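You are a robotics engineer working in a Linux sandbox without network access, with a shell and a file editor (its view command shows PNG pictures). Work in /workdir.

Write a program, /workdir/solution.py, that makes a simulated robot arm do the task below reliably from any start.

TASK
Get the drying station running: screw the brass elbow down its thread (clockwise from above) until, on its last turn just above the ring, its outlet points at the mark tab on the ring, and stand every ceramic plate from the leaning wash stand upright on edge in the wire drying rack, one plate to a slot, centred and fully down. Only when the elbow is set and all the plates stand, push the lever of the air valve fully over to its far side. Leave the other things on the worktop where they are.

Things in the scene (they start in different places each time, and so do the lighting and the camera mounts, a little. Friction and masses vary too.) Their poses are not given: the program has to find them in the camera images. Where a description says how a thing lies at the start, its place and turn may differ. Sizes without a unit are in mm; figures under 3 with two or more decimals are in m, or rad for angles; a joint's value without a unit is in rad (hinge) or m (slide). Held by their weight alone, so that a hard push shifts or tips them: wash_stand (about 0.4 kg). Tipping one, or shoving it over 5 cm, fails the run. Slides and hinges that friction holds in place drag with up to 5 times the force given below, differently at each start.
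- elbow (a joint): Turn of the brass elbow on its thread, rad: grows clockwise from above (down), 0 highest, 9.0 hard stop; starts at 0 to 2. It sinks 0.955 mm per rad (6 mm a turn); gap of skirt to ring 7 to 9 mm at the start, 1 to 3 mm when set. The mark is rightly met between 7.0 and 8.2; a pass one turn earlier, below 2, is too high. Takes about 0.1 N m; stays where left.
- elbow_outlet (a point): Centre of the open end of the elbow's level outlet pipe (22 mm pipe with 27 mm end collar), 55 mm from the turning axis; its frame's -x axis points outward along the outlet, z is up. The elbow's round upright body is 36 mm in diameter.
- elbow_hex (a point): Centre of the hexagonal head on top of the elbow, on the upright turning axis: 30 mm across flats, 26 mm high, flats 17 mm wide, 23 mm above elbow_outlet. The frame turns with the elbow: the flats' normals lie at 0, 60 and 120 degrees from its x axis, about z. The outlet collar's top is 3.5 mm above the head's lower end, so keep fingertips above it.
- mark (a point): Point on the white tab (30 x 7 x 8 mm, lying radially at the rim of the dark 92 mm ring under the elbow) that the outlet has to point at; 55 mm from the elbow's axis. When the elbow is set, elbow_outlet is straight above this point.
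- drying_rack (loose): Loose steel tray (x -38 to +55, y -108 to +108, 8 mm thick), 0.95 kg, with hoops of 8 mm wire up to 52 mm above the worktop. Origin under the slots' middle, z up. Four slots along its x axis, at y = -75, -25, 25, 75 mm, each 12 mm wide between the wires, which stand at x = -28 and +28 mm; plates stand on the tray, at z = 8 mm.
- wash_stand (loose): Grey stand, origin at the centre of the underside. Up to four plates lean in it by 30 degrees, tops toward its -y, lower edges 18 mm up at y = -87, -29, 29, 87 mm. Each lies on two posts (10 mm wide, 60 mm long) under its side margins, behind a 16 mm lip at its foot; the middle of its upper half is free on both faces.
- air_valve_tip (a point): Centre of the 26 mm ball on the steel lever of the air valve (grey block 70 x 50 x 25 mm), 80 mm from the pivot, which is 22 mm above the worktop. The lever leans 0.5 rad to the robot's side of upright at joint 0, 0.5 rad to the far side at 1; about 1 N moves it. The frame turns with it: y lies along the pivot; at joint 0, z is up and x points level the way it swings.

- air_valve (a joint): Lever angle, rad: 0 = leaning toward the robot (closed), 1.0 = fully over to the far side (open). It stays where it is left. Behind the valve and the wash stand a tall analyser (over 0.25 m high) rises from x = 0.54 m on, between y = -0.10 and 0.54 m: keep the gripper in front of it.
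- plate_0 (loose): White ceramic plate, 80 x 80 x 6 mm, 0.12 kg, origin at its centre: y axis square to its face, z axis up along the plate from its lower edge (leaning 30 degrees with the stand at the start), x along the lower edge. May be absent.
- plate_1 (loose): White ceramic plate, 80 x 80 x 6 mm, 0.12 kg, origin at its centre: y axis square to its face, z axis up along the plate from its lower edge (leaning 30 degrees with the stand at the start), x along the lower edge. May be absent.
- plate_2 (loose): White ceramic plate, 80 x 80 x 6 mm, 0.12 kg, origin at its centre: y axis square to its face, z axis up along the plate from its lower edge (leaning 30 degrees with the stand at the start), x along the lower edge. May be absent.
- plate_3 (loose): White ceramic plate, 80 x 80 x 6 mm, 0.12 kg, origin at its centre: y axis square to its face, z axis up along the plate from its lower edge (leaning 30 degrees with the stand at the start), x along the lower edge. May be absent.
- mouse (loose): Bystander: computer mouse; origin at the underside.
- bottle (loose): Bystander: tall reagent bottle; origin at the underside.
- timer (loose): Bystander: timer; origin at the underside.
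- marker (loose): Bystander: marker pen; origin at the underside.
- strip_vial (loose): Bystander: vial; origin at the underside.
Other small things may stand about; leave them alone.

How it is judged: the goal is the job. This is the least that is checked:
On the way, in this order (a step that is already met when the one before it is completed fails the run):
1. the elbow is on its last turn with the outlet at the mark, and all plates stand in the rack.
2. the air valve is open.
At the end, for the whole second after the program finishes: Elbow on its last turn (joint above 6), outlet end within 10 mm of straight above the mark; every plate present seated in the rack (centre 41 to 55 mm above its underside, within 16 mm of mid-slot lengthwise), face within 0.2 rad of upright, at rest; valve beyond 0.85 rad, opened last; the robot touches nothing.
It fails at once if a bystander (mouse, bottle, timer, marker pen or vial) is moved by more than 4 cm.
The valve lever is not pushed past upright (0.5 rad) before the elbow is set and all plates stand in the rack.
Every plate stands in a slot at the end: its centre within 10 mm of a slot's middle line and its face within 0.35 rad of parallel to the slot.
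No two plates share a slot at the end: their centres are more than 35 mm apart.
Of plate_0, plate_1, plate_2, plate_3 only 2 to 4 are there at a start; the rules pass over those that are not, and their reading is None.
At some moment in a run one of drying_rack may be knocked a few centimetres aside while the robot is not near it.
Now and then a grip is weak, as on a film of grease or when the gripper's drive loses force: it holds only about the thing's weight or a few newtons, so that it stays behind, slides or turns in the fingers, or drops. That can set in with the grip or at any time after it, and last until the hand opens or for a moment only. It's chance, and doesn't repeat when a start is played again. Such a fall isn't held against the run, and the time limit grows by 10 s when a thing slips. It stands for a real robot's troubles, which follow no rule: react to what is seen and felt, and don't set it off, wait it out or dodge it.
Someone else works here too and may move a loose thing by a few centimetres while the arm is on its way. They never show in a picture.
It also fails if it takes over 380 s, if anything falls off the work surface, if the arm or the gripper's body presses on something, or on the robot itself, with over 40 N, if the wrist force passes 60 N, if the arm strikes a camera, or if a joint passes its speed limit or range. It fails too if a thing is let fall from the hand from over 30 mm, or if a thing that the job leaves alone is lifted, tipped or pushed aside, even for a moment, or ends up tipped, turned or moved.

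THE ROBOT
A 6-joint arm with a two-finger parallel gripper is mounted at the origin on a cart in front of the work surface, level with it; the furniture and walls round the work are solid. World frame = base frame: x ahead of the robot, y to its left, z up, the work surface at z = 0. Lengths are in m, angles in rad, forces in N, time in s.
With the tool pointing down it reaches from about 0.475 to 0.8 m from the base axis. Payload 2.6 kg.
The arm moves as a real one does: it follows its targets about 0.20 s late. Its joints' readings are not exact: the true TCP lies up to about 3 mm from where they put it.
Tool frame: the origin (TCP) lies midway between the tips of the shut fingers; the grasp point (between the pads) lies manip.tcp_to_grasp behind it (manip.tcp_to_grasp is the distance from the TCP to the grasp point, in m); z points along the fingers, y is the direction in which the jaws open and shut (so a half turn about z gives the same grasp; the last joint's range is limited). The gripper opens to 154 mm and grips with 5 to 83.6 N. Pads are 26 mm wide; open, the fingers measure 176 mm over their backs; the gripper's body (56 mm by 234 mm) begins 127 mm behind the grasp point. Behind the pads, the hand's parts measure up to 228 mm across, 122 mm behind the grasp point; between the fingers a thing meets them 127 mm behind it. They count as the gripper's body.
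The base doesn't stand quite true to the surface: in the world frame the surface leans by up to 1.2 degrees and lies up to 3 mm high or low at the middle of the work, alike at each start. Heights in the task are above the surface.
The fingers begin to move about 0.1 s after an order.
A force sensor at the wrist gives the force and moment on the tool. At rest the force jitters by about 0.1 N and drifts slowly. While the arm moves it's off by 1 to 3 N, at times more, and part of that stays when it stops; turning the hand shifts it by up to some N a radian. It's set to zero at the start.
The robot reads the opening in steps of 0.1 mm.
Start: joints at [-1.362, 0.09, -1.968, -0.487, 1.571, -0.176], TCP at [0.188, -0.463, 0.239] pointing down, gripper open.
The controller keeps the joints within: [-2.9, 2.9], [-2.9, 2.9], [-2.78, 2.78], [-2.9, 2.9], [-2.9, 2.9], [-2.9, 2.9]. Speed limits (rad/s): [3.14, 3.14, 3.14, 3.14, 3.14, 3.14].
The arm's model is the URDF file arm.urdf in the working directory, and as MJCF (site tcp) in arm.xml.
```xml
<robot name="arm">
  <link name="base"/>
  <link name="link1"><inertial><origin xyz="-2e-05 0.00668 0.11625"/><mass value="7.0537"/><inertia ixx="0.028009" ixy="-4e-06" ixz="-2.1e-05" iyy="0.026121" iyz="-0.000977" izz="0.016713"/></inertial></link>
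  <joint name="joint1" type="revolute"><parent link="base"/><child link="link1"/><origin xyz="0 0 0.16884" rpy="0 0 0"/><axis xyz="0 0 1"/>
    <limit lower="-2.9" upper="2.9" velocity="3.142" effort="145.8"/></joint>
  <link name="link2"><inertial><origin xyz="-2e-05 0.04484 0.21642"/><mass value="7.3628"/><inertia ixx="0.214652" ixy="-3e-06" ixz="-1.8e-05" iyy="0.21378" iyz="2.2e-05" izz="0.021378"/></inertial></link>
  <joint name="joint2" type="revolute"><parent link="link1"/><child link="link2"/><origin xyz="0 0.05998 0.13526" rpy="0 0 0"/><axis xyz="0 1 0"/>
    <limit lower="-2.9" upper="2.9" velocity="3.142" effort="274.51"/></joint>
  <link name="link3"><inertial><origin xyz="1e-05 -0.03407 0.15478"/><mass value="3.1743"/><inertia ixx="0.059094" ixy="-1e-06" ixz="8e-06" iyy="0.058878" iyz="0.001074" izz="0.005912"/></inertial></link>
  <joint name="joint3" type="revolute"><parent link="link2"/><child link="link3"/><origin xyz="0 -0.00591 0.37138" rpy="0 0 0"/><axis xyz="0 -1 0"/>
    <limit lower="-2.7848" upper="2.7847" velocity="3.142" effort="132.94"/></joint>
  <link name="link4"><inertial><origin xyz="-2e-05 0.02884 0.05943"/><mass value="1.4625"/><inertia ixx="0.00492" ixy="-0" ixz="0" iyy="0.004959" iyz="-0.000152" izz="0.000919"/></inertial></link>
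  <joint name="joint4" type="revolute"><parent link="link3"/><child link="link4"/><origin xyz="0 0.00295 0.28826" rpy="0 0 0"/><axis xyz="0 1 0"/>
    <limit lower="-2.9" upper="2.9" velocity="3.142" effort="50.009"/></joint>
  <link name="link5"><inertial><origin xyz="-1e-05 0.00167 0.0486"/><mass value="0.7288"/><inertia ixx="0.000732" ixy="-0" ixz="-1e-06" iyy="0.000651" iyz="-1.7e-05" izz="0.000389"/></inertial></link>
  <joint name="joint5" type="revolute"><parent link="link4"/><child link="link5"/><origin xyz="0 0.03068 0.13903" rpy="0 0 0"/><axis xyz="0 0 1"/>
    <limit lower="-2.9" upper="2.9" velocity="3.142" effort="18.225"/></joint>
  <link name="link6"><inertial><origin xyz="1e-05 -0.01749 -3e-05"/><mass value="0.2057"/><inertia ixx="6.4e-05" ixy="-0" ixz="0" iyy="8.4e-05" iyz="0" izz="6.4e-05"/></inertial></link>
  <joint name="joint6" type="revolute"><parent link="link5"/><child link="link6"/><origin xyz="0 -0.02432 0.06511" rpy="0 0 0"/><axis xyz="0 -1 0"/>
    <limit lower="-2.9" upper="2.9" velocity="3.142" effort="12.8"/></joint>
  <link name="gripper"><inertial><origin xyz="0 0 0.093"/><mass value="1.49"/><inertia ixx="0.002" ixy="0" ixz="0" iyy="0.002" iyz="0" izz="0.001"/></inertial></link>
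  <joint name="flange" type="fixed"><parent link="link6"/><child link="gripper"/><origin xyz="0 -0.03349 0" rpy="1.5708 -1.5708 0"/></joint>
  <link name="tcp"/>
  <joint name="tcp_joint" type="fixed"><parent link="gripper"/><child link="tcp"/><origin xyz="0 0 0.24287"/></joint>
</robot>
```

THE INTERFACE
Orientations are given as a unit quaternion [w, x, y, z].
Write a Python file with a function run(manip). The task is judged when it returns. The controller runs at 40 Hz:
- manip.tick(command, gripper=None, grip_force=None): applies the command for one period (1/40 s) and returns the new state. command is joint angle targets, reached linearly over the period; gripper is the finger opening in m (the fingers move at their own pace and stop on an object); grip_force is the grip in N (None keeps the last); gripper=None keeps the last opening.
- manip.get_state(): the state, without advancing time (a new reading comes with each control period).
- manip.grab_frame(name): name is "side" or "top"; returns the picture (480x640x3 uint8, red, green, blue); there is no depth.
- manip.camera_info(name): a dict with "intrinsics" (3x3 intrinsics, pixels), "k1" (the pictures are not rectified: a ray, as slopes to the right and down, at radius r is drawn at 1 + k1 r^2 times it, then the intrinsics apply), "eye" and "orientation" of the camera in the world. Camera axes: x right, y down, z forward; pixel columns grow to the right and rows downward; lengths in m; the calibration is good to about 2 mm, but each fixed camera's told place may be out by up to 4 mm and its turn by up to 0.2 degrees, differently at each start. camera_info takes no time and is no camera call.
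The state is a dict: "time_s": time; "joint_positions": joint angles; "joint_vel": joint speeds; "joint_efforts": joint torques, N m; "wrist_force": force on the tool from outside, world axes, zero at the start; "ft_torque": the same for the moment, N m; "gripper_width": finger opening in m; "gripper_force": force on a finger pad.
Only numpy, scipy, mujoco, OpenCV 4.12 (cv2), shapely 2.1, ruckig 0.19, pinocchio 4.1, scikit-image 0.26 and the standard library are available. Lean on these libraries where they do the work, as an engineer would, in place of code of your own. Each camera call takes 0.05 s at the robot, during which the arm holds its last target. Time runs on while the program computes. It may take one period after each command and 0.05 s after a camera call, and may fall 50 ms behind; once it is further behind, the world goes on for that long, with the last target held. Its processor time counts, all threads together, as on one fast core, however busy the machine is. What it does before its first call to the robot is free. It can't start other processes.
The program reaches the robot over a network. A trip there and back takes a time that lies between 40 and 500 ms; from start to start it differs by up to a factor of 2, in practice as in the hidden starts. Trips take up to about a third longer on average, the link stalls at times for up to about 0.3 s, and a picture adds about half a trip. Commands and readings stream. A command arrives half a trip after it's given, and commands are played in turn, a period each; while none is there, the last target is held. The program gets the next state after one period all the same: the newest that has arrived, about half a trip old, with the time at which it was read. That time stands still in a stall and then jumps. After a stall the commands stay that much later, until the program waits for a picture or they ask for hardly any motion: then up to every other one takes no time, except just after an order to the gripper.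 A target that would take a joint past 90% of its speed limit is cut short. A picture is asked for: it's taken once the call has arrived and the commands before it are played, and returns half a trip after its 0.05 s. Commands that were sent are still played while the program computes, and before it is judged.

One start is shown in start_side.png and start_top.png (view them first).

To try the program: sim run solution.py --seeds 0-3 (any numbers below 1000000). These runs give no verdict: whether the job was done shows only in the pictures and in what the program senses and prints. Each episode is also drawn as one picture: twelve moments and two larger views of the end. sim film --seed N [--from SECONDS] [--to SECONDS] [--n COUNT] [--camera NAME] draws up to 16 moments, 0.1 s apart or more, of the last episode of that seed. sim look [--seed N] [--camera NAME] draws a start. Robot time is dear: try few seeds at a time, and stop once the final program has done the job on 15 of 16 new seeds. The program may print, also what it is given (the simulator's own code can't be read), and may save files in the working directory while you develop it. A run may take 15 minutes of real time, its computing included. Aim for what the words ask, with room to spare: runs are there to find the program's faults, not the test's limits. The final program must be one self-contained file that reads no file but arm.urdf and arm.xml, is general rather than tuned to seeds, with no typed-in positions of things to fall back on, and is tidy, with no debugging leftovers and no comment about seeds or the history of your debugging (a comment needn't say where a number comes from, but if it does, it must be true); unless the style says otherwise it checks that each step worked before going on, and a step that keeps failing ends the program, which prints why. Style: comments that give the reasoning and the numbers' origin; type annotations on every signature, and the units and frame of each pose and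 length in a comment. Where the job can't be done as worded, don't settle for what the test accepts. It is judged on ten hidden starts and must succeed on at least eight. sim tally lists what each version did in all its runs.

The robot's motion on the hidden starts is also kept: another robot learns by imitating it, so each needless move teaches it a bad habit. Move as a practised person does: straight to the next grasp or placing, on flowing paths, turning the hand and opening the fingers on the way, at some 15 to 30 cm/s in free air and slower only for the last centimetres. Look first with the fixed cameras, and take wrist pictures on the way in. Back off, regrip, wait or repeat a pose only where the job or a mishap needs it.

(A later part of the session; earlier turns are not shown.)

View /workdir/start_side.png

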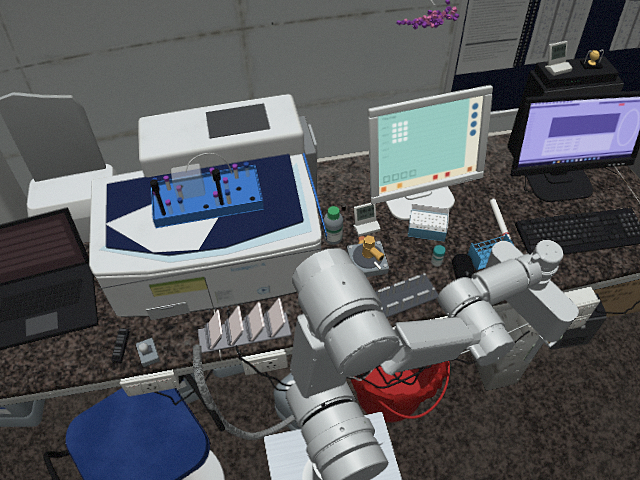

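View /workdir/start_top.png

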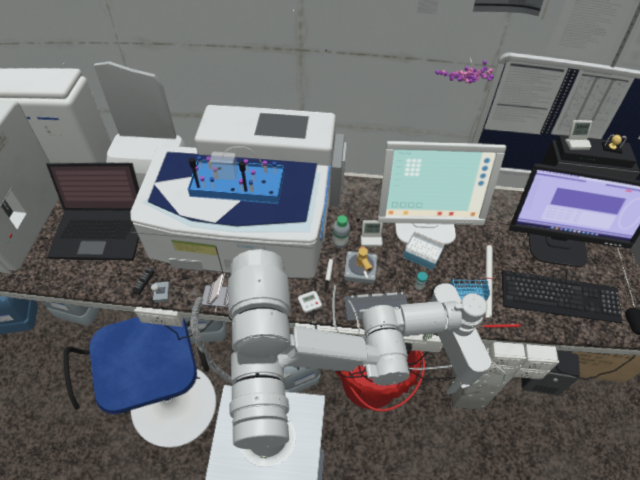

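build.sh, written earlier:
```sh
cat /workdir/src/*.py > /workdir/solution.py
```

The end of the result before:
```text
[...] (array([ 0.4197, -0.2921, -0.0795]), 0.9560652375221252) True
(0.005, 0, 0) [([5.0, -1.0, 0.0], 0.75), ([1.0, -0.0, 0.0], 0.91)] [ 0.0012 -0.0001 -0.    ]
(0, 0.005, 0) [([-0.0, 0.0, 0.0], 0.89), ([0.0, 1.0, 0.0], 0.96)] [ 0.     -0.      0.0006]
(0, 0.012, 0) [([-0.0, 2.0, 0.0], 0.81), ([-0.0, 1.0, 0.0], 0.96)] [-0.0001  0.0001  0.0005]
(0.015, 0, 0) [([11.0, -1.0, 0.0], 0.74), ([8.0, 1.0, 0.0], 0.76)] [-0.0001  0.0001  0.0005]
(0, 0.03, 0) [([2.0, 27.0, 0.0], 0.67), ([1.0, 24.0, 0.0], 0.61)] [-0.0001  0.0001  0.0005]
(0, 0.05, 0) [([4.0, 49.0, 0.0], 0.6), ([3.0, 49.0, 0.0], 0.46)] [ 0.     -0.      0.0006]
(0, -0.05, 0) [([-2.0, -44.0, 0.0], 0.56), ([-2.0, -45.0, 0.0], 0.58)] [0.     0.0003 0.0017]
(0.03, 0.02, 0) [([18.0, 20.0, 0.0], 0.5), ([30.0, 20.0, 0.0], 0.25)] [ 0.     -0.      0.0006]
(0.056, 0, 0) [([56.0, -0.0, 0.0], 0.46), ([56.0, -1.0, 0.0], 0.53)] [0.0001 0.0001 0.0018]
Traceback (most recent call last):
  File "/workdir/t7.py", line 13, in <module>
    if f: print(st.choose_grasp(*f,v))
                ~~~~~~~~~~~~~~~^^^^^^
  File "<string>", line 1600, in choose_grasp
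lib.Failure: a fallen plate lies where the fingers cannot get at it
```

```bash
cd /workdir && sh build.sh && wc -l solution.py && cat solution.py | head -700
```

```bash
cd /workdir && sim run rec.py --seeds 10,6,13 | cut -c1-200 | grep -vE "drawn|follow|unmoved.*True"
```

```text
1695 solution.py
"""Start the drying station: set the brass elbow, rack the plates, open the air valve.

Units are m, rad, N and s. Unless a comment says otherwise, poses are in the bench frame: the
robot's base frame, tilted and lifted a little so that the worktop is the plane z = 0.
"""
from __future__ import annotations

from collections import deque
from contextlib import suppress
from copy import deepcopy
from dataclasses import dataclass, replace
from itertools import product
from typing import Any, Callable, Sequence

import cv2
import mujoco
import numpy as np
from scipy.spatial.transform import Rotation
from shapely import MultiPoint, box as rectangle

Array = np.ndarray
Vector = Sequence[float] | Array

cv2.setNumThreads(1)  # all threads' processor time counts against the robot's clock

X, Y, Z = np.eye(3)

# The worktop in the base frame, the same at every start: a plane fitted to fingertip touches.
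BENCH_ORIGIN = np.array([0.0, 0.0, 0.0065])
BENCH_TURN = Rotation.from_rotvec([-0.0048, 0.0115, 0.0])
BENCH_FRONT = 0.39  # x (m) of its front edge, read off the pictures


class Failure(Exception):
    """A step that could not be done; the text says why."""


def turn(axis: Vector, angle: float) -> Array:
    """Rotation matrix for `angle` (rad) about the unit vector `axis`."""
    return cv2.Rodrigues(np.asarray(axis, float) * angle)[0]


def wrap(angle: float, period: float = 2 * np.pi) -> float:
    """`angle` (rad) brought to within half a period of zero."""
    return (angle + period / 2) % period - period / 2


# ---------------------------------------------------------------------------------------------
# Shapes. A pixel covers about 3 mm, too coarse for corners or edges, so each thing is drawn from
# a model and the drawing is moved until it matches the picture.
# ---------------------------------------------------------------------------------------------

# Rough colours (RGB) read off the pictures. They serve the search; the fit finds the true ones.
PAINTS = {
    "granite": (66, 56, 52), "white": (215, 212, 205), "grey": (128, 130, 136),
    "dark": (84, 88, 95), "wire": (175, 178, 182), "brass": (195, 145, 60),
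}
PAINT_INDEX = {name: i for i, name in enumerate(PAINTS)}
# The scene is lit from above: rough brightness of faces that look up, along x, left and right.
SHADES = np.array([1.0, 0.6, 0.7, 0.7])
# Corners of a box's six faces, counter-clockwise seen from outside.
BOX_FACES = np.array([[0, 1, 3, 2], [4, 6, 7, 5], [0, 4, 5, 1], [2, 3, 7, 6], [0, 2, 6, 4], [1, 5, 7, 3]])
BOX_CORNERS = np.array([[x, y, z] for x in (-.5, .5) for y in (-.5, .5) for z in (-.5, .5)])


@dataclass
class Mesh:
    """Four-cornered faces in drawing order: low things first, as the cameras look from above."""
    quads: Array  # (n, 4, 3) corners, m
    paints: Array  # (n,) indices into PAINTS

    def moved(self, position: Vector, rotation: Array) -> Mesh:
        """The mesh turned about its origin and then put at `position` (m)."""
        return Mesh(self.quads @ rotation.T + position, self.paints)

    def placed(self, pose: Vector) -> Mesh:
        """The mesh standing on the worktop at `pose` = (x m, y m, yaw rad)."""
        return self.moved((pose[0], pose[1], 0.0), turn(Z, pose[2]))


def join(*meshes: Mesh) -> Mesh:
    """One mesh in which each part is drawn over those before it."""
    return Mesh(np.concatenate([m.quads for m in meshes]), np.concatenate([m.paints for m in meshes]))


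def block(paint: str, centre: Vector, size: Vector) -> Mesh:
    """A box along the axes; `centre` and `size` in m."""
    return Mesh((BOX_CORNERS * size + centre)[BOX_FACES], np.full(6, PAINT_INDEX[paint]))


def rod(paint: str, start: Vector, end: Vector, radius: float, sides: int = 12) -> Mesh:
    """A prism from `start` to `end` (m) with an even number of sides; `radius` (m) to its corners."""
    start, end = np.asarray(start, float), np.asarray(end, float)
    axis = (end - start) / np.linalg.norm(end - start)
    u = X if abs(axis[2]) > 0.99 else np.cross(Z, axis) / np.linalg.norm(np.cross(Z, axis))
    angles = (np.arange(sides) + 0.5) * 2 * np.pi / sides
    ring = radius * (np.outer(np.cos(angles), u) + np.outer(np.sin(angles), np.cross(axis, u)))
    after = np.roll(ring, -1, axis=0)
    wall = np.stack([start + ring, start + after, end + after, end + ring], axis=1)
    cap = ring[[[i, i + 1, -i - 2, -i - 1] for i in range(sides // 2 - 1)]]
    quads = np.concatenate([wall, start + cap[:, ::-1], end + cap])
    return Mesh(quads, np.full(len(quads), PAINT_INDEX[paint]))


def ball(paint: str, centre: Vector, radius: float) -> Mesh:
    """A sphere; `centre` and `radius` in m."""
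    up, around = np.meshgrid(np.linspace(-1.5, 1.5, 7), np.linspace(0, 2 * np.pi, 13), indexing="ij")
    p = radius * np.stack([np.cos(up) * np.cos(around), np.cos(up) * np.sin(around), np.sin(up)], -1) + centre
    quads = np.stack([p[:-1, :-1], p[:-1, 1:], p[1:, 1:], p[1:, :-1]], axis=2).reshape(-1, 4, 3)
    return Mesh(quads, np.full(len(quads), PAINT_INDEX[paint]))


# Each thing in its own frame (m), origin on the worktop. Sizes are the task's; those it leaves out
# (the elbow's block, the stand's foot, the posts' spacing) were fitted to the pictures.

PLATE_SIZE, PLATE_THICKNESS = 0.080, 0.006
PLATE = block("white", (0, 0, PLATE_SIZE / 2), (PLATE_SIZE, PLATE_THICKNESS, PLATE_SIZE))  # origin: lower edge

HEX_FLATS = 0.030
HEX_HEIGHT = 0.104  # of the head's centre before turning, found by touching its top
THREAD = 0.000955  # m sunk per rad
ELBOW_BLOCK = join(
    rod("brass", (0.054, 0, 0.015), (0.072, 0, 0.015), 0.011, 8),
    block("grey", (0, 0, 0.015), (0.108, 0.108, 0.030)),
    rod("dark", (0, 0, 0.030), (0, 0, 0.036), 0.046, 20),
    *(rod("wire", (x, y, 0.030), (x, y, 0.033), 0.005, 6) for x in (-0.043, 0.043) for y in (-0.043, 0.043)))
MARK_TAB = block("white", (0.049, 0, 0.039), (0.030, 0.007, 0.008))
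ELBOW = join(  # origin at the head's centre, outlet along +x
    rod("brass", (0, 0, -0.058), (0, 0, -0.013), 0.018),
    rod("brass", (0.016, 0, -0.023), (0.046, 0, -0.023), 0.011),
    rod("brass", (0.045, 0, -0.023), (0.055, 0, -0.023), 0.0135),
    rod("brass", (0, 0, -0.013), (0, 0, 0.013), HEX_FLATS / np.sqrt(3), 6))

LEAN = np.pi / 6
BAYS = (-0.087, -0.029, 0.029, 0.087)  # y of the plates' lower edges in the stand
BAY_HEIGHT = 0.018
STAND_FOOT = block("grey", (0, -0.0123, 0.0035), (0.076, 0.260, 0.007))
BAY_REST = join(block("grey", (0, 0, -0.003), (0.074, 0.016, 0.006)),
                *(block("grey", (x, -0.006, 0.030), (0.010, 0.006, 0.060)) for x in (0.032, -0.032)))
BAY_LIP = block("grey", (0, 0.006, 0.008), (0.074, 0.004, 0.016))

SLOTS = (-0.075, -0.025, 0.025, 0.075)  # y in the rack
TRAY_TOP, HOOP_TOP = 0.008, 0.052
TRAY = block("dark", (0.0085, 0, TRAY_TOP / 2), (0.093, 0.216, TRAY_TOP))
# Only the tops of the wires catch the light; their upright parts are as dark as the tray.
HOOPS = join(*(
    join(*(block("dark", (x, y, 0.028), (0.006, 0.006, 0.040)) for y in sorted({a, b})),
         block("wire", (x, (a + b) / 2, 0.049), (0.006, b - a + 0.0056, 0.002)))
    for x in (0.028, -0.028)
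    for a, b in ((-0.085, -0.085), (-0.065, -0.035), (-0.015, 0.015), (0.035, 0.065), (0.085, 0.085))))

LEVER, PIVOT_HEIGHT, BALL_RADIUS = 0.080, 0.022, 0.013
VALVE_BLOCK = join(block("grey", (0, 0, 0.0125), (0.070, 0.050, 0.025)),
                   block("dark", (0, 0, 0.026), (0.025, 0.029, 0.002)))
VALVE_LEVER = join(rod("wire", (0, 0, 0.005), (0, 0, LEVER), 0.004, 6), ball("white", (0, 0, LEVER), BALL_RADIUS))

# The analyser's footprint (m), as the task bounds it.
ANALYSER = rectangle(0.54, -0.10, 1.2, 0.54)


def elbow_model(p: Array) -> Mesh:
    """p = (x, y, block's yaw, outlet's bearing, mark's bearing, height of the head's centre)."""
    return join(ELBOW_BLOCK.placed(p), MARK_TAB.placed((p[0], p[1], p[4])),
                ELBOW.moved((p[0], p[1], p[5]), turn(Z, p[3])))


def within(pose: Vector, point: Vector) -> Array:
    """The bench `point` (m) as (x, y) in the frame of a thing at `pose` = (x, y, yaw)."""
    return turn(Z, -pose[2])[:2, :2] @ np.subtract(point[:2], pose[:2])


def on_bench(pose: Vector, point: Vector) -> Array:
    """The `point` (m) of a thing at `pose` = (x, y, yaw), in the bench frame."""
    return turn(Z, pose[2]) @ point + (pose[0], pose[1], 0.0)


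def stand_model(pose: Vector, filled: set[int]) -> Mesh:
    """The wash stand at `pose` = (x, y, yaw), with plates in the `filled` bays."""
    bays = (join(BAY_REST, *[PLATE] * (i in filled), BAY_LIP).moved((0, y, BAY_HEIGHT), turn(X, LEAN))
            for i, y in enumerate(BAYS))
    return join(STAND_FOOT, *bays).placed(pose)


def racked_plate(slot: int, off: Array) -> Mesh:
    """A plate in `slot`, in the rack's frame, that is off true by `off` = (x m, y m, lean rad, yaw rad)."""
    return PLATE.moved((off[0], SLOTS[slot] + off[1], TRAY_TOP), turn(Z, off[3]) @ turn(X, off[2]))


def rack_model(pose: Vector, plates: dict[int, Array]) -> Mesh:
    """The rack at `pose` = (x, y, yaw); `plates` maps each filled slot to how far off true its plate is."""
    return join(TRAY, HOOPS, *(racked_plate(*item) for item in sorted(plates.items()))).placed(pose)


def valve_model(p: Array) -> Mesh:
    """p = (x, y, yaw, the lever's joint angle)."""
    return join(VALVE_BLOCK, VALVE_LEVER.moved((0, 0, PIVOT_HEIGHT), turn(Y, p[3] - 0.5))).placed(p)


# ---------------------------------------------------------------------------------------------
# Seeing
# ---------------------------------------------------------------------------------------------

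# Blur of each camera (sigma, pixels) at which the drawings match its pictures best.
BLUR = {"side": 0.45, "top": 0.9}
OVERSAMPLE = 4
# Colour axes: the granite's own hue, along which its speckle varies, and two square to that.
_HUE = np.array(PAINTS["granite"]) / np.linalg.norm(PAINTS["granite"])
COLOUR_AXES = np.linalg.qr(np.column_stack([_HUE, Z, Y]))[0].astype(np.float32)
NOMINAL_COLOURS = np.array([np.outer(SHADES, c) for c in PAINTS.values()]).reshape(-1, 3)

Window = tuple[int, int, int, int]  # left, top, right, bottom; pixels


class Camera:
    """One of the fixed cameras, in the bench frame."""

    def __init__(self, name: str, info: dict[str, Any]) -> None:
        self.name = name
        self.eye = BENCH_TURN.inv().apply(info["eye"] - BENCH_ORIGIN)  # m
        self.axes = (BENCH_TURN.inv() * Rotation.from_quat(np.roll(info["orientation"], -1))).as_matrix()
        self.intrinsics, self.k1 = np.asarray(info["intrinsics"]), info["k1"]
        # White sockets line the worktop's front, and would spoil the match of a thing pushed up to them.
        edge = self.project(np.array([(BENCH_FRONT, y, 0.0) for y in np.linspace(0.75, -0.75, 16)]))
        below = np.vstack([edge, (edge[-1, 0], 480), (edge[0, 0], 480)]).round().astype(np.int32)
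        self.off_bench = cv2.fillPoly(np.zeros((480, 640), np.uint8), [below], 1) > 0

    def project(self, points: Array) -> Array:
        """Pixels (..., 2) at which `points` (..., 3; m) are drawn."""
        rays = (points - self.eye) @ self.axes
        slopes = rays[..., :2] / rays[..., 2:]
        slopes = slopes * (1 + self.k1 * (slopes ** 2).sum(-1, keepdims=True))
        return slopes * np.diag(self.intrinsics)[:2] + self.intrinsics[:2, 2]

    def window(self, mesh: Mesh, margin: int) -> Window:
        """The part of the picture that holds `mesh`, with `margin` pixels round it."""
        pixels = self.project(mesh.quads.reshape(-1, 3))
        low = np.clip(pixels.min(0) - margin, 0, (632, 472)).astype(int)
        high = np.clip(pixels.max(0) + margin + 1, low + 8, (640, 480)).astype(int)
        return low[0], low[1], high[0], high[1]

    def outline(self, mesh: Mesh) -> Array:
        """A picture that is 1 within the convex outline of `mesh` and 0 elsewhere."""
        pixels = np.round(self.project(mesh.quads.reshape(-1, 3))).astype(np.int32)
        return cv2.fillConvexPoly(np.zeros((480, 640), np.uint8), cv2.convexHull(pixels), 1)

    def faces(self, mesh: Mesh, window: Window) -> tuple[Array, Array]:
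        """The faces turned to the camera: oversampled corners (in 1/16), and each one's mix of shades."""
        q = mesh.quads
        normals = np.cross(q[:, 2] - q[:, 0], q[:, 3] - q[:, 1])
        front = (normals * (self.eye - q[:, 0])).sum(1) > 0
        n = normals[front]
        mix = np.column_stack([n[:, 2], n[:, 0], np.maximum(n[:, 1], 0), np.minimum(n[:, 1], 0)]) ** 2
        shades = np.zeros((len(n), len(PAINTS), 4), np.float32)
        shades[np.arange(len(n)), mesh.paints[front]] = mix / mix.sum(1, keepdims=True)
        pixels = self.project(q[front])
        inside = ((pixels.max(1) > np.subtract(window[:2], 1)) & (pixels.min(1) < window[2:])).all(1)
        corners = (pixels[inside] - window[:2] + 0.5) * OVERSAMPLE - 0.5
        return np.round(corners * 16).astype(np.int32), shades[inside].reshape(-1, len(NOMINAL_COLOURS))

    def soften(self, canvas: Array) -> Array:
        """An oversampled drawing as this camera would show it."""
        rows, columns = canvas.shape[0] // OVERSAMPLE, canvas.shape[1] // OVERSAMPLE
        small = cv2.resize(canvas, (columns, rows), interpolation=cv2.INTER_AREA).astype(np.float32)
        return cv2.GaussianBlur(small, (0, 0), BLUR[self.name])

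    def draw(self, mesh: Mesh, window: Window, colours: Array) -> Array:
        """`mesh` on plain granite, with `colours` (one RGB row per paint and shade)."""
        corners, shades = self.faces(mesh, window)
        canvas = np.empty(((window[3] - window[1]) * OVERSAMPLE, (window[2] - window[0]) * OVERSAMPLE, 3), np.uint8)
        cv2.rectangle(canvas, (0, 0), canvas.shape[1::-1], colours[0].tolist(), cv2.FILLED)
        for quad, colour in zip(corners, (shades @ colours).tolist()):
            cv2.fillConvexPoly(canvas, quad, colour, shift=4)
        return self.soften(canvas)

    def coverage(self, mesh: Mesh, window: Window) -> Array:
        """The share of each pixel (rows, columns, k) that each paint and shade takes; 0 is granite."""
        corners, shades = self.faces(mesh, window)
        index = np.zeros(((window[3] - window[1]) * OVERSAMPLE, (window[2] - window[0]) * OVERSAMPLE), np.uint16)
        for i, quad in enumerate(corners):
            cv2.fillConvexPoly(index, quad, i + 1, shift=4)
        table = np.vstack([np.eye(1, shades.shape[1]), shades]).astype(np.float32)
        cover = np.zeros((window[3] - window[1], window[2] - window[0], len(NOMINAL_COLOURS)), np.float32)
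        for k in np.flatnonzero(table.any(0)):
            cover[..., k] = self.soften(table[:, k].take(index))
        return cover


@dataclass
class View:
    """A picture, and which of its pixels are free: on the worktop, and not hidden by the arm."""
    camera: Camera
    image: Array
    free: Array

    def share_seen(self, mesh: Mesh) -> float:
        """The share of the mesh's outline that the arm does not hide."""
        outline = self.camera.outline(mesh)
< truncated lines 299-421 >
... + 16))[..., 1:].all(-1)
    if not free.any():
        return 0, middle[:2], 0.0
    picture = np.clip(picture, least - 4, most + 4)
    picture[~free] = picture[free].mean(0)
    best = (0, middle[:2], -1.0)
    for i, template in enumerate(templates):
        _, score, _, spot = cv2.minMaxLoc(cv2.matchTemplate(picture, template, cv2.TM_CCOEFF_NORMED))
        if score > best[2]:
            best = (i, middle[:2] + (np.array(spot[::-1]) - reach) * cell, score)
    return best


# Where to search (x min, x max, y min, y max; m): the worktop within reach. The task puts the
# valve and the stand in front of the analyser; the elbow and the rack need the room beside it.
BEFORE_ANALYSER = (0.39, 0.54, -0.06, 0.58)
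BESIDE_ANALYSER = (0.39, 0.76, -0.60, -0.08)
POSE_STEPS = (0.001, 0.001, 0.012)
YAWS = np.arange(-0.45, 0.46, 0.15)  # all things face the robot, roughly
GOOD_LIKENESS = 0.7  # true fits reach about 0.9
STRAY_EVIDENCE = 100.0  # a plate gains 100 (edge on) to 2500 (flat)


def around(place: Vector, reach: float) -> tuple[float, float, float, float]:
    """The search region within `reach` (m) of `place`."""
    return place[0] - reach, place[0] + reach, place[1] - reach, place[1] + reach


def slab(region: Vector) -> Mesh:
    """The worktop in a search `region`."""
    return block("granite", (np.mean(region[:2]), np.mean(region[2:]), 0.0), (np.ptp(region[:2]), np.ptp(region[2:]), 0.002))


def mismatch(view: View, meshes: Sequence[Mesh], focus: Mesh | None = None) -> Array:
    """How badly each of several drawings explains the same pixels (round `focus`), each in its own best light."""
    everything = join(*meshes)
    patch = Patch(view, focus or everything)
    patch.adapt(everything)
    costs = []
    for mesh in meshes:
        patch.relight(patch.camera.coverage(mesh, patch.window))
        costs.append(patch.cost(mesh))
    return np.array(costs)


def evidence(view: View, scene: Mesh, plate: Mesh) -> float:
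    """How much better `scene` explains the picture with `plate` in it than without."""
    absent, present = mismatch(view, [scene, join(scene, plate)], plate)
    return absent - present


def find_elbow(view: View) -> Array:
    """The parameters of `elbow_model`."""
    bearings = np.pi + np.arange(-2.0, 2.1, 0.5)
    shapes = [elbow_model(np.array([0, 0, 0, b, np.pi, HEX_HEIGHT])) for b in bearings]
    i, place, _ = search(view, shapes, BESIDE_ANALYSER, 0.05)
    p, _ = fit([view], elbow_model, [*place, 0, bearings[i], np.pi, HEX_HEIGHT], (0.001, 0.001, 0.04, 0.05, 0, 0), 12)
    # The tab is the brightest radial stripe across the ring's rim.
    around_ring = np.arange(0, 2 * np.pi, 0.04)
    rim = np.stack([np.cos(around_ring), np.sin(around_ring), 0 * around_ring], -1)
    stripes = rim[:, None] * np.linspace(0.038, 0.060, 8)[:, None] + (p[0], p[1], 0.043)
    shown = cv2.remap(view.image, view.camera.project(stripes).astype(np.float32), None, cv2.INTER_LINEAR)
    p[4] = around_ring[np.argmax(shown.min(2).mean(1))]
    p, likeness = fit([view], elbow_model, p, (0.001, 0.001, 0.03, 0.04, 0.03, 0))
    if likeness < GOOD_LIKENESS:
        raise Failure("the elbow is not to be seen")
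    return p


def find_outlet(view: View, p: Array) -> float | None:
    """The outlet's bearing (rad) on the elbow `p`, or None if the arm hides too much."""
    if view.share_seen(elbow_model(p)) < 0.6:
        return None
    patch = Patch(view, elbow_model(p), 12)
    patch.adapt(elbow_model(p))
    trials = [np.array([*p[:3], p[3] + d, *p[4:]]) for d in np.arange(-0.6, 2.5, 0.3)]
    best = min(trials, key=lambda t: patch.cost(elbow_model(t)))
    best, likeness = fit([view], elbow_model, best, (0.001, 0.001, 0, 0.04, 0, 0))
    outlet = rod("brass", (0.03, 0, -0.023), (0.055, 0, -0.023), 0.012).moved(best[[0, 1, 5]], turn(Z, best[3]))
    return float(best[3]) if likeness > GOOD_LIKENESS and view.share_seen(outlet) > 0.8 else None


def find_valve(view: View) -> Array:
    """The parameters of `valve_model`, for the closed valve."""
    i, place, _ = search(view, [valve_model(np.array([0, 0, yaw, 0])) for yaw in YAWS[::2]], BEFORE_ANALYSER, 0.04)
    p, likeness = fit([view], valve_model, [*place, YAWS[::2][i], 0], (0.001, 0.001, 0.03, 0), 12)
    if likeness < GOOD_LIKENESS:
        raise Failure("the air valve is not to be seen")
    return p


def locate(view: View, model: Callable[[Array], Mesh], region: Vector, yaws: Array) -> tuple[Array, float]:
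    """Pose (x, y, yaw) and likeness of the stand or rack `model`, searched for in `region`."""
    i, place, _ = search(view, [model(np.array([0, 0, yaw])) for yaw in yaws], region, 0.03)
    return fit([view], model, [*place, yaws[i]], POSE_STEPS, 12)


def follow(view: View, model: Callable[[Array], Mesh], pose: Array, reach: float) -> tuple[Array, float]:
    """Pose and likeness of a thing last seen at `pose`; if it has left that by `reach` (m) it is searched for."""
    near = fit([view], model, pose, POSE_STEPS, 5)
    if near[1] > 0.8 and np.linalg.norm((near[0] - pose)[:2]) < reach:
        return near
    return max(near, locate(view, model, around(pose, 0.08), pose[2] + YAWS[1:-1]), key=lambda found: found[1])


def unmoved(view: View, model: Callable[[Array], Mesh], pose: Array, tolerance: float) -> bool:
    """Whether the part of a thing that shows, if any to speak of, is within `tolerance` (m) of `pose`."""
    if view.share_seen(model(pose)) < 0.15:
        return True
    seen, likeness = fit([view], model, pose, (0.001, 0.001, 0), 4)
    return likeness > GOOD_LIKENESS and np.linalg.norm(seen - pose) < tolerance


def filled_bays(view: View, pose: Array, believed: set[int]) -> set[int]:
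    """The bays that hold a plate. For one that the arm hides, `believed` stands."""
    costs = mismatch(view, [stand_model(pose, believed ^ flipped) for flipped in (set(), {0}, {1}, {2}, {3})])
    return believed ^ {i for i in range(4) if costs[i + 1] < costs[0] - 5}


def find_stand(view: View) -> tuple[Array, set[int]]:
    """The stand's pose (x, y, yaw) and its filled bays, with nothing known beforehand."""
    every = set(range(len(BAYS)))
    first, _ = locate(view, lambda p: stand_model(p, every), BEFORE_ANALYSER, YAWS[1:-1])
    # With bays empty, the full stand may match best one bay off; the foot's ends tell.
    poses = [first + (*(turn(Z, first[2]) @ Y)[:2] * shift, 0) for shift in (0, BAYS[0] - BAYS[1], BAYS[1] - BAYS[0])]
    fillings = [filled_bays(view, pose, every) for pose in poses]
    best = np.argmin(mismatch(view, [stand_model(*pair) for pair in zip(poses, fillings)]))
    pose, likeness = fit([view], lambda p: stand_model(p, fillings[best]), poses[best], POSE_STEPS)
    if likeness < GOOD_LIKENESS or not fillings[best]:
        raise Failure("the wash stand and its plates are not to be seen")
    return pose, fillings[best]


def refit_racked(view: View, rack: Array, plates: dict[int, Array], slot: int) -> Array:
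    """How far off true the plate in `slot` stands (see `racked_plate`); a knock can slide it far."""
    def model(p: Array) -> Mesh:
        return rack_model(rack, {**plates, slot: p})

    trials = [np.array([x, *plates[slot][1:]]) for x in np.arange(-0.028, 0.029, 0.007)]
    focus = join(*(racked_plate(slot, p) for p in trials)).placed(rack)
    patch = Patch(view, focus)
    patch.adapt(model(plates[slot]))
    best = min(trials, key=lambda p: patch.cost(model(p)))
    return fit([view], model, best, (0.0015, 0.001, 0.015, 0.03), 5, focus)[0]


def plate_mesh(centre: Array, axes: Array) -> Mesh:
    """A plate with its centre at `centre` (m); `axes` are along an edge, square to the face, and up the plate."""
    return PLATE.moved(centre - PLATE_SIZE / 2 * axes[:, 2], axes)


def resting(place: Vector, axes: Array, support: float) -> Array:
    """The centre (m) of a plate over `place` (x, y) whose lowest corner is at the height `support` (m)."""
    return np.array([place[0], place[1], support + np.abs(axes[2]) @ (PLATE_SIZE, PLATE_THICKNESS, PLATE_SIZE) / 2])


def unexplained(view: View, scene: Mesh) -> View:
    """`view` with the things of `scene` painted over with granite."""
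    patch = Patch(view, scene)
    patch.adapt(scene)
    left, top, right, bottom = patch.window
    image = view.image.astype(np.float32)
    image[top:bottom, left:right] += patch.colours[0] - view.camera.draw(scene, patch.window, patch.colours)
    return replace(view, image=np.clip(image, 0, 255).astype(np.uint8))


def clutter_points(view: View, scene: Mesh, region: Vector) -> Array:
    """Points (m) on bright things in `region` that are not in `scene`, taken to be about 15 mm high."""
    grey = unexplained(view, scene).image.mean(2)
    bright = view.free & (grey > 2.2 * np.median(grey[view.free & (view.camera.outline(slab(BESIDE_ANALYSER)) > 0)]))
    bright = cv2.morphologyEx(bright.astype(np.uint8), cv2.MORPH_OPEN, np.ones((3, 3), np.uint8))  # not the cables
    x, y = np.meshgrid(np.arange(*region[:2], 0.002), np.arange(*region[2:], 0.002))
    points = np.stack([x, y, np.full_like(x, 0.015)], -1)
    return points[cv2.remap(bright, view.camera.project(points).astype(np.float32), None, cv2.INTER_NEAREST) > 0]


def without(view: View, points: Array) -> View:
    """`view` with the pixels round `points` (m) no longer free."""
    marked = np.zeros(view.free.shape, np.uint8)
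    columns, rows = view.camera.project(points).round().astype(int).T
    marked[rows, columns] = 1
    return replace(view, free=view.free & (cv2.dilate(marked, np.ones((5, 5), np.uint8)) == 0))


def plain_plate(view: View, scene: Mesh, plate: Mesh) -> bool:
    """Whether the picture within `plate` is as plain as drawn, which the timer with its display is not."""
    patch, mesh = Patch(view, plate), join(scene, plate)
    patch.adapt(mesh)
    inside = (view.camera.coverage(plate, patch.window)[..., 0] < 0.1) & patch.free
    drawn = view.camera.draw(mesh, patch.window, patch.colours).mean(2)
    if inside.sum() < 20 or drawn[inside].max() < 2 * patch.colours[0].mean():
        return False
    # Seen edge on, a plate is all rim, where drawing and picture never quite agree.
    return np.mean(np.abs(patch.image.mean(2) - drawn)[inside] < 35) > (0.8 if inside.sum() > 150 else 0.6)


def find_stray(views: Sequence[View], scene: Mesh, regions: Sequence[Vector], nests: Sequence[tuple[Array, Array]],
               support: Callable[[Array, Array], float]) -> tuple[Array, Array] | None:
    """Centre (m) and axes of a plate that shows in `views` but is not part of `scene`, if there is one.

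    It is looked for in `regions` (as for `search`), lying flat or leaning any way, and in the `nests`
    (place, axes) where plates come to rest. The cameras stand too close together to tell its height,
    so `support` gives that of its lowest corner (m) from its place and axes.
    """
    def refine(place: Array, axes: Array) -> tuple[Array, Array]:
        height = support(place, axes)

        def pose(p: Array) -> tuple[Array, Array]:
            turned = cv2.Rodrigues(p[2:])[0] @ axes
            return resting(p, turned, height), turned

        guess = np.array([*place[:2], 0, 0, 0])
        return pose(fit(views, lambda p: join(scene, plate_mesh(*pose(p))), guess,
                        (0.0012, 0.0012, 0.03, 0.03, 0.03), 10, plate_mesh(*pose(guess)))[0])

    rest = unexplained(views[0], scene)
    flat = [turn(Z, yaw) @ turn(X, np.pi / 2) for yaw in np.arange(6) * np.pi / 12]
    leaning = [turn(Z, yaw) @ turn(X, lean) for lean in (0.35, 0.95) for yaw in np.arange(12) * np.pi / 6]
    guesses = list(nests)
    for region in regions:
        for attitudes, keep in ((flat, 2), (leaning, 4)):
            found = [search(rest, [plate_mesh(resting((0, 0), axes, 0.0), axes)], region, 0.02) for axes in attitudes]
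            guesses += [(found[i][1], attitudes[i]) for i in np.argsort([-score for _, _, score in found])[:keep]]
    best, best_evidence = None, STRAY_EVIDENCE
    for guess in guesses:
        pose = refine(*refine(*guess))  # the second time with the support and pixels that suit the first
        plate = plate_mesh(*pose)
        weight = np.mean([evidence(view, scene, plate) for view in views])
        if weight > best_evidence and views[0].share_seen(plate) > 0.55 and any(plain_plate(v, scene, plate) for v in views):
            best, best_evidence = pose, weight
    return best


# ---------------------------------------------------------------------------------------------
# Moving. A hand pose is (x, y, z, yaw, roll, pitch): the TCP in m, then turns in rad about z, the
# new x and the new y. With all three at zero the fingers point down and the jaws open along y.
# ---------------------------------------------------------------------------------------------

PERIOD = 1 / 40
FINGERS_DOWN = np.diag([1.0, -1.0, -1.0])
FREE_SPEED, NEAR_SPEED = 0.27, 0.07  # m/s: in free air, and for the last centimetres
TURN_SPEED = 2.2  # rad/s, 70% of the joints' limit
WRIST_RANGE = 2.8  # rad, 0.1 short of the last joint's limit
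CARRY_HEIGHT = 0.175  # m, TCP: a plate in hand clears those in the rack by 34 mm, and the elbow
# Speeds are averaged over this window (0.5 s), which rounds the corners and softens starts and stops.
BLEND = np.hanning(22)[1:-1] / np.hanning(22).sum()

# The gripper's body (by the task's sizes) and the wrist behind it; tool frame, m.
BODY_CENTRE, BODY_SIZE = np.array([0, 0, -0.188]), np.array([0.056, 0.234, 0.10])
HAND_CORNERS = np.concatenate([BOX_CORNERS * BODY_SIZE + BODY_CENTRE, BOX_CORNERS * (0.06, 0.06, 0.07) - 0.275 * Z])
# The arm's outline as (body in arm.xml, solid in that body's frame), matched to the pictures.
ARM_SOLIDS = (
    ("link2", block("grey", (0, 0.066, 0.16), (0.076, 0.074, 0.30))),
    ("link2", rod("grey", (0, -0.005, 0.371), (0, 0.085, 0.371), 0.060)),
    ("link2", rod("grey", (0, -0.072, 0.371), (0, 0.115, 0.371), 0.053)),
    ("link3", block("grey", (0, -0.052, 0.15), (0.058, 0.045, 0.28))),
    ("link3", rod("grey", (0, -0.09, 0.288), (0, 0.065, 0.288), 0.040)),
    ("link4", rod("grey", (0, 0.031, 0), (0, 0.031, 0.2), 0.037)),
    ("link5", rod("grey", (0, 0.035, 0.065), (0, -0.06, 0.065), 0.032)),
    ("gripper", block("grey", (0, 0, 0.055), (0.056, 0.234, 0.10))))


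def hand(position: Vector, yaw: float, roll: float = 0.0, pitch: float = 0.0) -> Array:
    """A hand pose."""
    return np.array([*position, yaw, roll, pitch])


def hand_axes(pose: Array) -> Array:
    """The tool's axes as columns: across the pads, along the jaws' travel, along the fingers."""
    return turn(Z, pose[3]) @ turn(X, pose[4]) @ turn(Y, pose[5]) @ FINGERS_DOWN


def shifted(pose: Array, offset: Vector) -> Array:
    """`pose` moved by `offset` (m)."""
    return np.concatenate([pose[:3] + offset, pose[3:]])


def backed(pose: Array, distance: float) -> Array:
    """`pose` drawn back along the fingers by `distance` (m)."""
    return shifted(pose, -distance * hand_axes(pose)[:, 2])
```

```text
seed 10: ran (56.62 s, 0.57 s of it while the program computed)
  peaks (forces smoothed over 0.04 s; joint_speed as a share of its limit): {'wrist_N': 41.48, 'joint_speed': 0.73}
  printed:
    40.7     refit_racked (3, [1.2, -0.5, -6.0, 10.3])
    50.8     refit_racked (2, [-1.4, 1.6, 17.9, 20.7])
    50.8     refit_racked (3, [0.9, -0.2, -2.4, 8.2])
    54.8 The lever's stop was felt +0 mm from where expected.
    55.2 Done: the outlet is +0.01 rad from the mark, the plates stand +1, -1 mm from mid-slot, and the valve is open.
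    data/run_0.38704.pkl
seed 6: ran (52.23 s, 0.56 s of it while the program computed)
  peaks (forces smoothed over 0.04 s; joint_speed as a share of its limit): {'wrist_N': 37.06, 'joint_speed': 0.75}; upsets: ['drying_rack knocked at 16.0 s']
  printed:
    28.5     refit_racked (3, [7.1, -0.1, -3.0, 6.8])
    37.4     refit_racked (2, [0.9, -1.0, 0.5, -4.6])
    46.5     refit_racked (1, [-0.1, -1.3, -0.7, -1.1])
    46.5     refit_racked (2, [0.2, -1.1, -3.4, 2.4])
    46.5     refit_racked (3, [7.5, -0.4, -12.9, 9.0])
    50.3 The lever's stop was felt -0 mm from where expected.
    50.8 Done: the outlet is +0.02 rad from the mark, the plates stand +7, +0, -0 mm from mid-slot, and the valve is open.
    data/run_0.39809.pkl
seed 13: ran (42.74 s, 0.43 s of it while the program computed)
  peaks (forces smoothed over 0.04 s; joint_speed as a share of its limit): {'wrist_N': 37.07, 'joint_speed': 0.7}; upsets: ['drying_rack was moved 32 mm at 1.9 s']
  printed:
    28.2     refit_racked (3, [4.6, -0.8, 4.8, 9.7])
    37.2     refit_racked (2, [-2.4, 0.0, 11.8, 9.7])
    37.2     refit_racked (3, [4.9, -0.6, 3.9, 8.3])
    41.0 The lever's stop was felt -2 mm from where expected.
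    41.4 Done: the outlet is +0.03 rad from the mark, the plates stand +5, -2 mm from mid-slot, and the valve is open.
    data/run_0.37415.pkl
3 run
```

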